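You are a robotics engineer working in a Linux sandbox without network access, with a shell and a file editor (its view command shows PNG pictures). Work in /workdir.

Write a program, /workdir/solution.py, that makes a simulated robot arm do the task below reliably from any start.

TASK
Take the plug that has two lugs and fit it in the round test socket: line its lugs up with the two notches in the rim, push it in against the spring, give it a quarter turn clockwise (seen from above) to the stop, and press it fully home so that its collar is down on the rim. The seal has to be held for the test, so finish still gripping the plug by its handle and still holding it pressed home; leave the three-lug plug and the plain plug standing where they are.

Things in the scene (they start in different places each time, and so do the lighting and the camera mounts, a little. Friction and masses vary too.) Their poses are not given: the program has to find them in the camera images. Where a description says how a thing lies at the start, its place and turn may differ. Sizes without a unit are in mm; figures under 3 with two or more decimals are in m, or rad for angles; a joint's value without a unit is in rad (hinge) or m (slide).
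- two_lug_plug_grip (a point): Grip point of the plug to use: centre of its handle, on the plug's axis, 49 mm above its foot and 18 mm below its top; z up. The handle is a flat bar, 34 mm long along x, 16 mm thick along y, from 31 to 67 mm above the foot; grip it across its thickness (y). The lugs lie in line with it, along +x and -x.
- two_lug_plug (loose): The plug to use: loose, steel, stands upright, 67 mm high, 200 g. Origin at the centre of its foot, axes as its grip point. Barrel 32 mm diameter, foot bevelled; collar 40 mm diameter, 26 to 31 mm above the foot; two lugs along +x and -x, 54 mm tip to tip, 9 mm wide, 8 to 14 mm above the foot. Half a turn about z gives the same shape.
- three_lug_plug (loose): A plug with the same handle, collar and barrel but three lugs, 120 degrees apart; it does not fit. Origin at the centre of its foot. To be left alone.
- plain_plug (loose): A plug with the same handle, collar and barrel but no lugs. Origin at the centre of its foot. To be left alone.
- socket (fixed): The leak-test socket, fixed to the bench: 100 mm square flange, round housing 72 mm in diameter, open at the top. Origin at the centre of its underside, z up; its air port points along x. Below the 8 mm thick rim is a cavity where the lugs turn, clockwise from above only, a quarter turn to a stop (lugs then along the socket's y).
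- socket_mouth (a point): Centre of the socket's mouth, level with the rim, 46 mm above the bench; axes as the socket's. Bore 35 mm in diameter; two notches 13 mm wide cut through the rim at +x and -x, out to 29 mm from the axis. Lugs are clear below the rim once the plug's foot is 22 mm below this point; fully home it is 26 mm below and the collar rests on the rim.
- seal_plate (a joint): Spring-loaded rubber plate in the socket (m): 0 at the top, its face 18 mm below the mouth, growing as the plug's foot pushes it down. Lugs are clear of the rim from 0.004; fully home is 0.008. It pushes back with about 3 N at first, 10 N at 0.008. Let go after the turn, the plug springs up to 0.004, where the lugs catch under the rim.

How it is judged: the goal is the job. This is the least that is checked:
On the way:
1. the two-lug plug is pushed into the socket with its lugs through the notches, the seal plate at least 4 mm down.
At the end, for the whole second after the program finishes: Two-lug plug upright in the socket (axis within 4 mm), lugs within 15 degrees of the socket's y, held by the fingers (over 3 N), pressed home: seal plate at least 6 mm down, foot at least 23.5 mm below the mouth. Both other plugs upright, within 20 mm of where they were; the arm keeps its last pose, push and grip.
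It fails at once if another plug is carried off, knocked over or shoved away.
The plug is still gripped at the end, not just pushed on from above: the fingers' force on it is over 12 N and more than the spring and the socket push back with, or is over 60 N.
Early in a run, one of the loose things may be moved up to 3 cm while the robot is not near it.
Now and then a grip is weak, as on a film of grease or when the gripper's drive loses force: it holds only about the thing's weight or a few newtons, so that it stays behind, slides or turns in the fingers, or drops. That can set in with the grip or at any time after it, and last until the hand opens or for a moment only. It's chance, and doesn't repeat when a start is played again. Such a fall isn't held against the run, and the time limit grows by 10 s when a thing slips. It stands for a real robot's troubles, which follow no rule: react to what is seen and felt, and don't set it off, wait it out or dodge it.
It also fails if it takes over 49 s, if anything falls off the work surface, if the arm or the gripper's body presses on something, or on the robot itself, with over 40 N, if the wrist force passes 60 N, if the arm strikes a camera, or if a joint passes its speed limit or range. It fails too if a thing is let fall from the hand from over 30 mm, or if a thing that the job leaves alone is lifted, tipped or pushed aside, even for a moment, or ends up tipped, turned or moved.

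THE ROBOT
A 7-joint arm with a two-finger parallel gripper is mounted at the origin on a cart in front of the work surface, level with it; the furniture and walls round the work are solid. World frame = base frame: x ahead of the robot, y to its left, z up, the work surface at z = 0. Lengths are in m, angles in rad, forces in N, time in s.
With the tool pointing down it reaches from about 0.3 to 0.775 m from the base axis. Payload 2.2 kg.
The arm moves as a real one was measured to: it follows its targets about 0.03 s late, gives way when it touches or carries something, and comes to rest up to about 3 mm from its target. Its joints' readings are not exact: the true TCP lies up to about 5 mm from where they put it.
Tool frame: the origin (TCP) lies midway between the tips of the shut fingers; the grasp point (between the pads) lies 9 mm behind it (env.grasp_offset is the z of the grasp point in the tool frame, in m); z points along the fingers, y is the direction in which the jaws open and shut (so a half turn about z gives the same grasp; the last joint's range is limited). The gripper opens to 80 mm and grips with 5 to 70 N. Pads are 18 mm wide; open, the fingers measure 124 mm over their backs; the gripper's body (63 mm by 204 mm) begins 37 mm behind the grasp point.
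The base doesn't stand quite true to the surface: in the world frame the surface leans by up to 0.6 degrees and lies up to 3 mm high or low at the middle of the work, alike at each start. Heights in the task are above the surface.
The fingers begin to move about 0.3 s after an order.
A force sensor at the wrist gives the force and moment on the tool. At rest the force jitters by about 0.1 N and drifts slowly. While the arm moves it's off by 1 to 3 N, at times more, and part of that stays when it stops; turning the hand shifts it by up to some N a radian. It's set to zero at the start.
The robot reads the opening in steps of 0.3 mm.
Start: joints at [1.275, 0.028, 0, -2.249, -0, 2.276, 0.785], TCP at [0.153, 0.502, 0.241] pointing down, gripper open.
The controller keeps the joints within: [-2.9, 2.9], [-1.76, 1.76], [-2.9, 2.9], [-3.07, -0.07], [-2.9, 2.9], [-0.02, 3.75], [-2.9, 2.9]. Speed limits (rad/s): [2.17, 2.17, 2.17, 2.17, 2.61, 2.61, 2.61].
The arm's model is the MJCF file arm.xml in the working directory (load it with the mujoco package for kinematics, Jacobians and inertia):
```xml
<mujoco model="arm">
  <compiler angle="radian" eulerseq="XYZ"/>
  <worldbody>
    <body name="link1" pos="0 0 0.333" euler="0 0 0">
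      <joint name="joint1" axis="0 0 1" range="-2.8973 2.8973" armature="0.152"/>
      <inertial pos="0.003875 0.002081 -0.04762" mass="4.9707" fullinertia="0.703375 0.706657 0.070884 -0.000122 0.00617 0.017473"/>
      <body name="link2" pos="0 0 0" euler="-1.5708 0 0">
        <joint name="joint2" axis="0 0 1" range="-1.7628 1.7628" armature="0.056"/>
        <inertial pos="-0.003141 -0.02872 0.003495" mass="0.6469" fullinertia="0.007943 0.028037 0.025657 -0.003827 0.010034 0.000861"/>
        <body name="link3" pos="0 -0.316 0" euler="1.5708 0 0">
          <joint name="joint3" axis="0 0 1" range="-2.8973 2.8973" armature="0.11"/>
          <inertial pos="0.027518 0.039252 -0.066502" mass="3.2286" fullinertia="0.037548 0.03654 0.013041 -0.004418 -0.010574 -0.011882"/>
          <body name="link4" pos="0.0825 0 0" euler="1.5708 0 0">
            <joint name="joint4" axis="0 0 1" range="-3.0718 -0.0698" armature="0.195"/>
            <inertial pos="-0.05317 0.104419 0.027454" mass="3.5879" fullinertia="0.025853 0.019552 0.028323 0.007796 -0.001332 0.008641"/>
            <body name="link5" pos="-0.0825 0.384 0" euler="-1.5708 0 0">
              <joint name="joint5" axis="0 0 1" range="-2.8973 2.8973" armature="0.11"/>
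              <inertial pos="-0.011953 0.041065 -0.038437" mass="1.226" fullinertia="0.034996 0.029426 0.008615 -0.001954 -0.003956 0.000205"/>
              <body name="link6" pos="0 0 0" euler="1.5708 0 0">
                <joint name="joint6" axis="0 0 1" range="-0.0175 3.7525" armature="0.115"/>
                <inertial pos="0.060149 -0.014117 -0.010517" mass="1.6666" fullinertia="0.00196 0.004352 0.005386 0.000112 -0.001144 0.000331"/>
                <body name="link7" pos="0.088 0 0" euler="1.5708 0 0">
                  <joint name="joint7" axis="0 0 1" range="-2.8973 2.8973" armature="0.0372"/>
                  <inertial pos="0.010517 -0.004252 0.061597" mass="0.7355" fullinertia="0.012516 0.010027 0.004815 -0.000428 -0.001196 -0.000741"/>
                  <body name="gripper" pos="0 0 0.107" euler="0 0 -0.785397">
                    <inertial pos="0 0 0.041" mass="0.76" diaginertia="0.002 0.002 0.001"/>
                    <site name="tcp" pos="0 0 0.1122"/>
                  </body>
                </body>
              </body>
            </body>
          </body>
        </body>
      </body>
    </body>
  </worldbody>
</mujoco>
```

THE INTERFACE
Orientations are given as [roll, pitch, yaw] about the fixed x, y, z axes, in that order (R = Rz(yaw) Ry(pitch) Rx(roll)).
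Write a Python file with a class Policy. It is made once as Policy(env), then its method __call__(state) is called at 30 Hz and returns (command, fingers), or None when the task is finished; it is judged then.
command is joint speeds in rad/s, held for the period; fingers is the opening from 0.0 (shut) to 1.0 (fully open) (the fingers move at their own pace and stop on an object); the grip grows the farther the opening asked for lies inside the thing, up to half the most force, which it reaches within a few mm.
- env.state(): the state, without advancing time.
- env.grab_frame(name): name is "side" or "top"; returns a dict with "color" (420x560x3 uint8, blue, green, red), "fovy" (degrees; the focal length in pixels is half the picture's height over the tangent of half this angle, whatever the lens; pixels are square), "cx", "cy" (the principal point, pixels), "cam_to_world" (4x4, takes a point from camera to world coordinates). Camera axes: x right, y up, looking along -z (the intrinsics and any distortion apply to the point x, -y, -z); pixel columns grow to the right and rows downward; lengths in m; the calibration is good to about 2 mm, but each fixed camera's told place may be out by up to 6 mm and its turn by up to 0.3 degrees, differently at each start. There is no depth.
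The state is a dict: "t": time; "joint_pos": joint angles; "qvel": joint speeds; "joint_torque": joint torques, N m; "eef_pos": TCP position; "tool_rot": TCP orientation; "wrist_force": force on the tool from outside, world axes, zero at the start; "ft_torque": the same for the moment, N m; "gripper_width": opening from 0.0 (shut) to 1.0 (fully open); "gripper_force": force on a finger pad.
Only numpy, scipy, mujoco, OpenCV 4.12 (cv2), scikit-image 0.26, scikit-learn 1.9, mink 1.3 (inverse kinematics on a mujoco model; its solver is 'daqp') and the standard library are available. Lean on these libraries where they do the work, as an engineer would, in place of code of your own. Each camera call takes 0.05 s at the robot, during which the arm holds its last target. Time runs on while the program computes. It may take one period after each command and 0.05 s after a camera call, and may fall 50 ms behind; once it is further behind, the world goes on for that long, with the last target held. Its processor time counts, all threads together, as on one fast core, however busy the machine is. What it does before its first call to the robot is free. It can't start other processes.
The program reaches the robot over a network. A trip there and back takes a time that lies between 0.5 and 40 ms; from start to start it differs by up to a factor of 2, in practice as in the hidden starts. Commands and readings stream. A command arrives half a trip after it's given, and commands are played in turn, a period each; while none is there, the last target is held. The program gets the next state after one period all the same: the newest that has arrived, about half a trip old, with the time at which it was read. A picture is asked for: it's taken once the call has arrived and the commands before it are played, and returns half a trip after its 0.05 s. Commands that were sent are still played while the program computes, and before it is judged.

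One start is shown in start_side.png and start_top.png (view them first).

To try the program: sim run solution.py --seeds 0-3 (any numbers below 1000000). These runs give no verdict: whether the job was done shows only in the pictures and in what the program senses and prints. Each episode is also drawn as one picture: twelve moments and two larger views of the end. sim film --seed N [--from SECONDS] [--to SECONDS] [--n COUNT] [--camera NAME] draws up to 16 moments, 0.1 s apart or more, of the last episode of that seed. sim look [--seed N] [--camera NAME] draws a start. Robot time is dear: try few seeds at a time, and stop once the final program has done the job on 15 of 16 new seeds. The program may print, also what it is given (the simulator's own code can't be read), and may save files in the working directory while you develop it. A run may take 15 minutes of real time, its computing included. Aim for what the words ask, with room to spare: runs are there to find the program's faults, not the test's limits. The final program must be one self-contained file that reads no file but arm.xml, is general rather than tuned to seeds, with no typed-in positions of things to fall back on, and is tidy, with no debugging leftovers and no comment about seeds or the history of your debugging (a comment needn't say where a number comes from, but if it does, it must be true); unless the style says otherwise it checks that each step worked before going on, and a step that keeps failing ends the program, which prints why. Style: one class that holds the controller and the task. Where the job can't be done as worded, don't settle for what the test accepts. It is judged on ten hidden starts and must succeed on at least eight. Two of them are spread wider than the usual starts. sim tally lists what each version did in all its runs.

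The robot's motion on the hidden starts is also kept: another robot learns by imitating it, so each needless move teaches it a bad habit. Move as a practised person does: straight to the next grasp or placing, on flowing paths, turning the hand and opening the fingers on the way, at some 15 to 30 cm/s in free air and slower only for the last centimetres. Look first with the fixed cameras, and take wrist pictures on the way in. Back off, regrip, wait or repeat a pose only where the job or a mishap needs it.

View /workdir/start_side.png

View /workdir/start_top.png

```bash
cd /workdir; ls -la; sim --help; sim run --help; sim look --help; sim film --help; nproc; python -V
```

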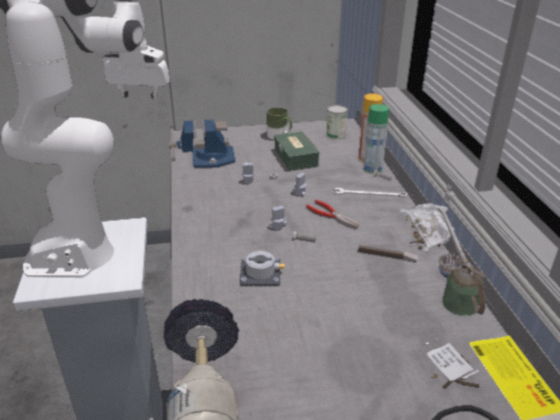

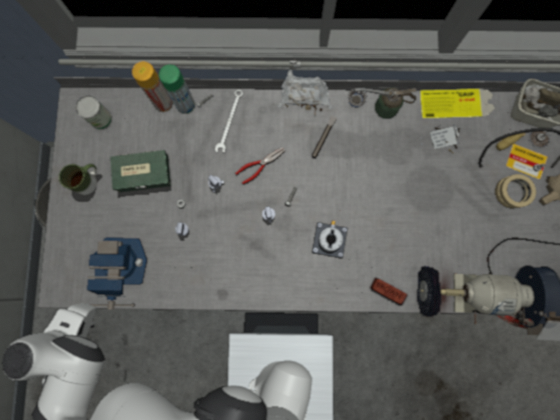

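```text
total 640
drwxr-xr-x  3 agent agent   4096 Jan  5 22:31 .
drwxr-xr-x 23 root  root    4096 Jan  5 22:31 ..
-rw-r--r--  1 agent agent   2537 Jan  1  1970 arm.xml
drwxr-xr-x  2 agent agent   4096 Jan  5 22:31 pics
-rw-r--r--  1 agent agent 353581 Jan  1  1970 start_side.png
-rw-r--r--  1 agent agent 281472 Jan  1  1970 start_top.png
usage: sim [-h] {run,look,film,tally} ...

positional arguments:
  {run,look,film,tally}

options:
  -h, --help            show this help message and exit
usage: sim run [-h] [--seeds SEEDS] [--film] program

positional arguments:
  program

options:
  -h, --help     show this help message and exit
  --seeds SEEDS
  --film
usage: sim look [-h] [--seed SEED] [--camera CAMERA]

options:
  -h, --help       show this help message and exit
  --seed SEED
  --camera CAMERA
usage: sim film [-h] [--seed SEED] [--from START] [--to STOP] [--n N]
                [--camera CAMERA]

options:
  -h, --help       show this help message and exit
  --seed SEED
  --from START
  --to STOP
  --n N
  --camera CAMERA
4
Python 3.13.15
```

```bash
cd /workdir; sim look --seed 1; ls -la pics; mkdir -p dev; cat > dev/cap.py <<'E'
import numpy as np, pickle, time, os
class Policy:
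    def __init__(s, env):
        s.env=env
    def __call__(s, st):
        fr=[{n:s.env.grab_frame(n) for n in ('top','side')} for k in range(3)]
        k=len([f for f in os.listdir('/workdir/dev') if f.startswith('cap_')])
        pickle.dump((st,fr),open(f'/workdir/dev/cap_{int(abs(fr[0]["top"]["cam_to_world"][0,3])*1e7)}.pkl','wb'))
        print(st, s.env.state()['t'], s.env.grasp_offset)
        for n in fr[0]: print(n,{k:v for k,v in fr[0][n].items() if k!='color'})
        return None
E
sim run dev/cap.py --seeds 0-3; ls dev pics
```

```text
picture: /workdir/pics/look_1.png
total 356
drwxr-xr-x 2 agent agent   4096 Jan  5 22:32 .
drwxr-xr-x 3 agent agent   4096 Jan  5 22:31 ..
-rw-r--r-- 1 agent agent 353867 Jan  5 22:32 look_1.png
seed 0: ran (1.6 s)
  peaks (forces smoothed over 0.04 s; joint_speed as a share of its limit): {'wrist_N': 0.03, 'joint_speed': 0.0}
  printed:
    {'t': 0.0, 'joint_pos': array([ 1.27462945e+00,  2.69103233e-02,  1.54609819e-04, -2.25108635e+00,
            3.75178852e-05,  2.27613319e+00,  7.85467859e-01]), 'qvel': array([-0.00308806, -0.00075172, -0.0025225 ,  0.00010018,  0.00161817,
            0.00483107,  0.00045346]), 'joint_torque': array([  0.0755749 , -29.59218307,   0.14962391,  21.87490248,
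             0.46465807,   2.5937983 ,   0.11707138]), 'eef_pos': array([0.1528729 , 0.5012835 , 0.24052941]), 'tool_rot': array([-3.14156010e+00,  1.86348864e-03,  1.27468883e+00]), 'wrist_force': array([0., 0., 0.]), 'ft_torque': array([-0.00200417, -0.00129637, -0.00301459]), 'gripper_force': 0.0, 'gripper_width': 0.9983478260869564} 0.3 -0.0088
    top {'fovy': 50.4972741788835, 'cx': 279.0285205598494, 'cy': 212.58855021899805, 'cam_to_world': array([[ 0.00262238,  0.98791518, -0.15497327,  0.32646604],
           [-0.99998191,  0.00342944,  0.00494058,  0.02517413],
           [ 0.00541235,  0.15495751,  0.98790631,  1.38647724],
           [ 0.        ,  0.        ,  0.        ,  1.        ]])}
    side {'fovy': 42.38782379353786, 'cx': 280.98019786642857, 'cy': 211.3018739543964, 'cam_to_world': array([[ 0.97876447,  0.12891418, -0.15937769,  0.28284488],
           [-0.20398711,  0.53578435, -0.81934387, -1.20230673],
           [-0.02023297,  0.83445567,  0.55070352,  0.86446638],
           [ 0.        ,  0.        ,  0.        ,  1.        ]])}
seed 1: ran (1.61 s)
  peaks (forces smoothed over 0.04 s; joint_speed as a share of its limit): {'wrist_N': 0.03, 'joint_speed': 0.0}
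  printed:
    {'t': 0.0, 'joint_pos': array([ 1.27466398e+00,  2.69419676e-02,  1.06455986e-04, -2.25112072e+00,
            4.72719183e-05,  2.27622452e+00,  7.85399610e-01]), 'qvel': array([-0.00264151,  0.00038238,  0.00330372,  0.002742  ,  0.0020015 ,
            0.00251309,  0.00132835]), 'joint_torque': array([  0.08212929, -29.54341219,   0.17306986,  21.93295878,
             0.50810257,   2.61252974,   0.11630776]), 'eef_pos': array([0.15287973, 0.50128471, 0.24050594]), 'tool_rot': array([-3.14155386e+00,  1.83816968e-03,  1.27473715e+00]), 'wrist_force': array([0., 0., 0.]), 'ft_torque': array([ 0.00297482, -0.00680626,  0.0020137 ]), 'gripper_force': 0.0, 'gripper_width': 0.9983478260869564} 0.3083 -0.0088
    top {'fovy': 50.4972741788835, 'cx': 279.0285205598494, 'cy': 212.58855021899805, 'cam_to_world': array([[-0.01914947,  0.99117673, -0.13115635,  0.32623782],
           [-0.99979065, -0.01803782,  0.00965861,  0.01446882],
           [ 0.00720761,  0.13131385,  0.99131464,  1.38202896],
           [ 0.        ,  0.        ,  0.        ,  1.        ]])}
    side {'fovy': 42.38782379353786, 'cx': 280.98019786642857, 'cy': 211.3018739543964, 'cam_to_world': array([[ 0.98222072,  0.11561078, -0.14790743,  0.30045029],
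           [-0.18748314,  0.56372133, -0.80440558, -1.19723873],
           [-0.00961938,  0.81783397,  0.57537385,  0.88763483],
           [ 0.        ,  0.        ,  0.        ,  1.        ]])}
seed 2: ran (1.61 s)
  peaks (forces smoothed over 0.04 s; joint_speed as a share of its limit): {'wrist_N': 0.03, 'joint_speed': 0.0}
  printed:
    {'t': 0.0, 'joint_pos': array([ 1.27471045e+00,  2.69431494e-02,  1.28663676e-04, -2.25108957e+00,
            9.70513730e-06,  2.27625222e+00,  7.85422621e-01]), 'qvel': array([ 0.00186934,  0.0016008 ,  0.00183665, -0.00212611,  0.00162452,
            0.00095491,  0.00038438]), 'joint_torque': array([  0.07469505, -29.58817833,   0.10017789,  21.8743705 ,
             0.47801938,   2.59710831,   0.06431794]), 'eef_pos': array([0.15285463, 0.50131183, 0.24052124]), 'tool_rot': array([-3.14158186e+00,  1.78049951e-03,  1.27480717e+00]), 'wrist_force': array([0., 0., 0.]), 'ft_torque': array([ 0.0007492 ,  0.00390862, -0.00212878]), 'gripper_force': 0.0, 'gripper_width': 0.9983478260869564} 0.3083 -0.0088
    top {'fovy': 50.4972741788835, 'cx': 279.0285205598494, 'cy': 212.58855021899805, 'cam_to_world': array([[-2.91456832e-02,  9.88106970e-01, -1.50980612e-01,
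             3.12538539e-01],
           [-9.99567403e-01, -2.94066757e-02,  5.04260802e-04,
             7.03944212e-03],
           [-3.94157429e-03,  1.50929996e-01,  9.88536595e-01,
             1.41093623e+00],
           [ 0.00000000e+00,  0.00000000e+00,  0.00000000e+00,
             1.00000000e+00]])}
    side {'fovy': 42.38782379353786, 'cx': 280.98019786642857, 'cy': 211.3018739543964, 'cam_to_world': array([[ 0.98094221,  0.1175921 , -0.15467542,  0.30552447],
           [-0.19375876,  0.53265961, -0.82385149, -1.20230755],
           [-0.01448908,  0.83812042,  0.5452928 ,  0.88273352],
           [ 0.        ,  0.        ,  0.        ,  1.        ]])}
seed 3: ran (1.6 s)
  peaks (forces smoothed over 0.04 s; joint_speed as a share of its limit): {'wrist_N': 0.03, 'joint_speed': 0.0}
  printed:
    {'t': 0.0, 'joint_pos': array([ 1.27467696e+00,  2.69369366e-02,  9.41762635e-05, -2.25109350e+00,
            9.37443600e-05,  2.27620633e+00,  7.85433509e-01]), 'qvel': array([ 2.75314637e-04,  2.20349475e-03, -5.96059452e-04, -1.41509899e-03,
            1.45030579e-04, -1.66297719e-03, -1.38567074e-05]), 'joint_torque': array([  0.12421022, -29.56735148,   0.12564064,  21.82983035,
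             0.47675142,   2.62541616,   0.12648645]), 'eef_pos': array([0.15287672, 0.5012935 , 0.24051878]), 'tool_rot': array([-3.14151892e+00,  1.82411073e-03,  1.27467383e+00]), 'wrist_force': array([0., 0., 0.]), 'ft_torque': array([-0.00197987, -0.00275238, -0.00420887]), 'gripper_force': 0.0, 'gripper_width': 0.9983478260869564} 0.3 -0.0088
    top {'fovy': 50.4972741788835, 'cx': 279.0285205598494, 'cy': 212.58855021899805, 'cam_to_world': array([[-1.23995016e-02,  9.90321610e-01, -1.38236612e-01,
             3.27783776e-01],
           [-9.99922617e-01, -1.24195258e-02,  7.17735652e-04,
             6.59654907e-03],
           [-1.00604404e-03,  1.38234815e-01,  9.90398972e-01,
             1.40583937e+00],
           [ 0.00000000e+00,  0.00000000e+00,  0.00000000e+00,
             1.00000000e+00]])}
    side {'fovy': 42.38782379353786, 'cx': 280.98019786642857, 'cy': 211.3018739543964, 'cam_to_world': array([[ 0.98254931,  0.08318253, -0.16636561,  0.28247381],
           [-0.18439156,  0.55305778, -0.81248191, -1.20477512],
           [ 0.02442549,  0.82897995,  0.55874469,  0.87946111],
           [ 0.        ,  0.        ,  0.        ,  1.        ]])}
4 run
dev:
cap.py
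cap_3125385.pkl
cap_3262378.pkl
cap_3264660.pkl
cap_3277837.pkl

pics:
look_1.png
```

```bash
cd /workdir/dev; mv cap_3264660.pkl s0.pkl; mv cap_3262378.pkl s1.pkl; mv cap_3125385.pkl s2.pkl; mv cap_3277837.pkl s3.pkl
cat > v.py <<'E'
import pickle,cv2,numpy as np
for n,(x0,y0,x1,y1) in dict(top=(150,140,410,310),side=(170,140,430,310)).items():
    ims=[]
    for s in range(4):
        st,fr=pickle.load(open(f's{s}.pkl','rb'))
        a=np.array([f[n]['color'] for f in fr],float); print(a.std(0,ddof=1).mean())
        ims.append(cv2.resize(fr[0][n]['color'][y0:y1,x0:x1],None,fx=3.8,fy=3.8,interpolation=cv2.INTER_CUBIC))
    cv2.imwrite(f'z_{n}.png',np.vstack([np.hstack(ims[:2]),np.hstack(ims[2:])]))
E
python v.py; cd ..; sim look --seed 1 --camera top;  sim look --seed 1 --camera wrist; python -c "
import cv2,glob
for f in glob.glob('pics/*'):print(f,cv2.imread(f).shape)"
```

View /workdir/dev/z_top.png

View /workdir/dev/z_side.png

```text
0.594946941367492
0.6003552948474505
0.6042101594104767
0.6067724012725128
1.3827885244482627
1.362087986370648
1.3574845294191127
1.4123894682164597
picture: /workdir/pics/look_2.png
pics/look_1.png (420, 560, 3)
pics/look_2.png (420, 560, 3)
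refused: cameras: side, top
```

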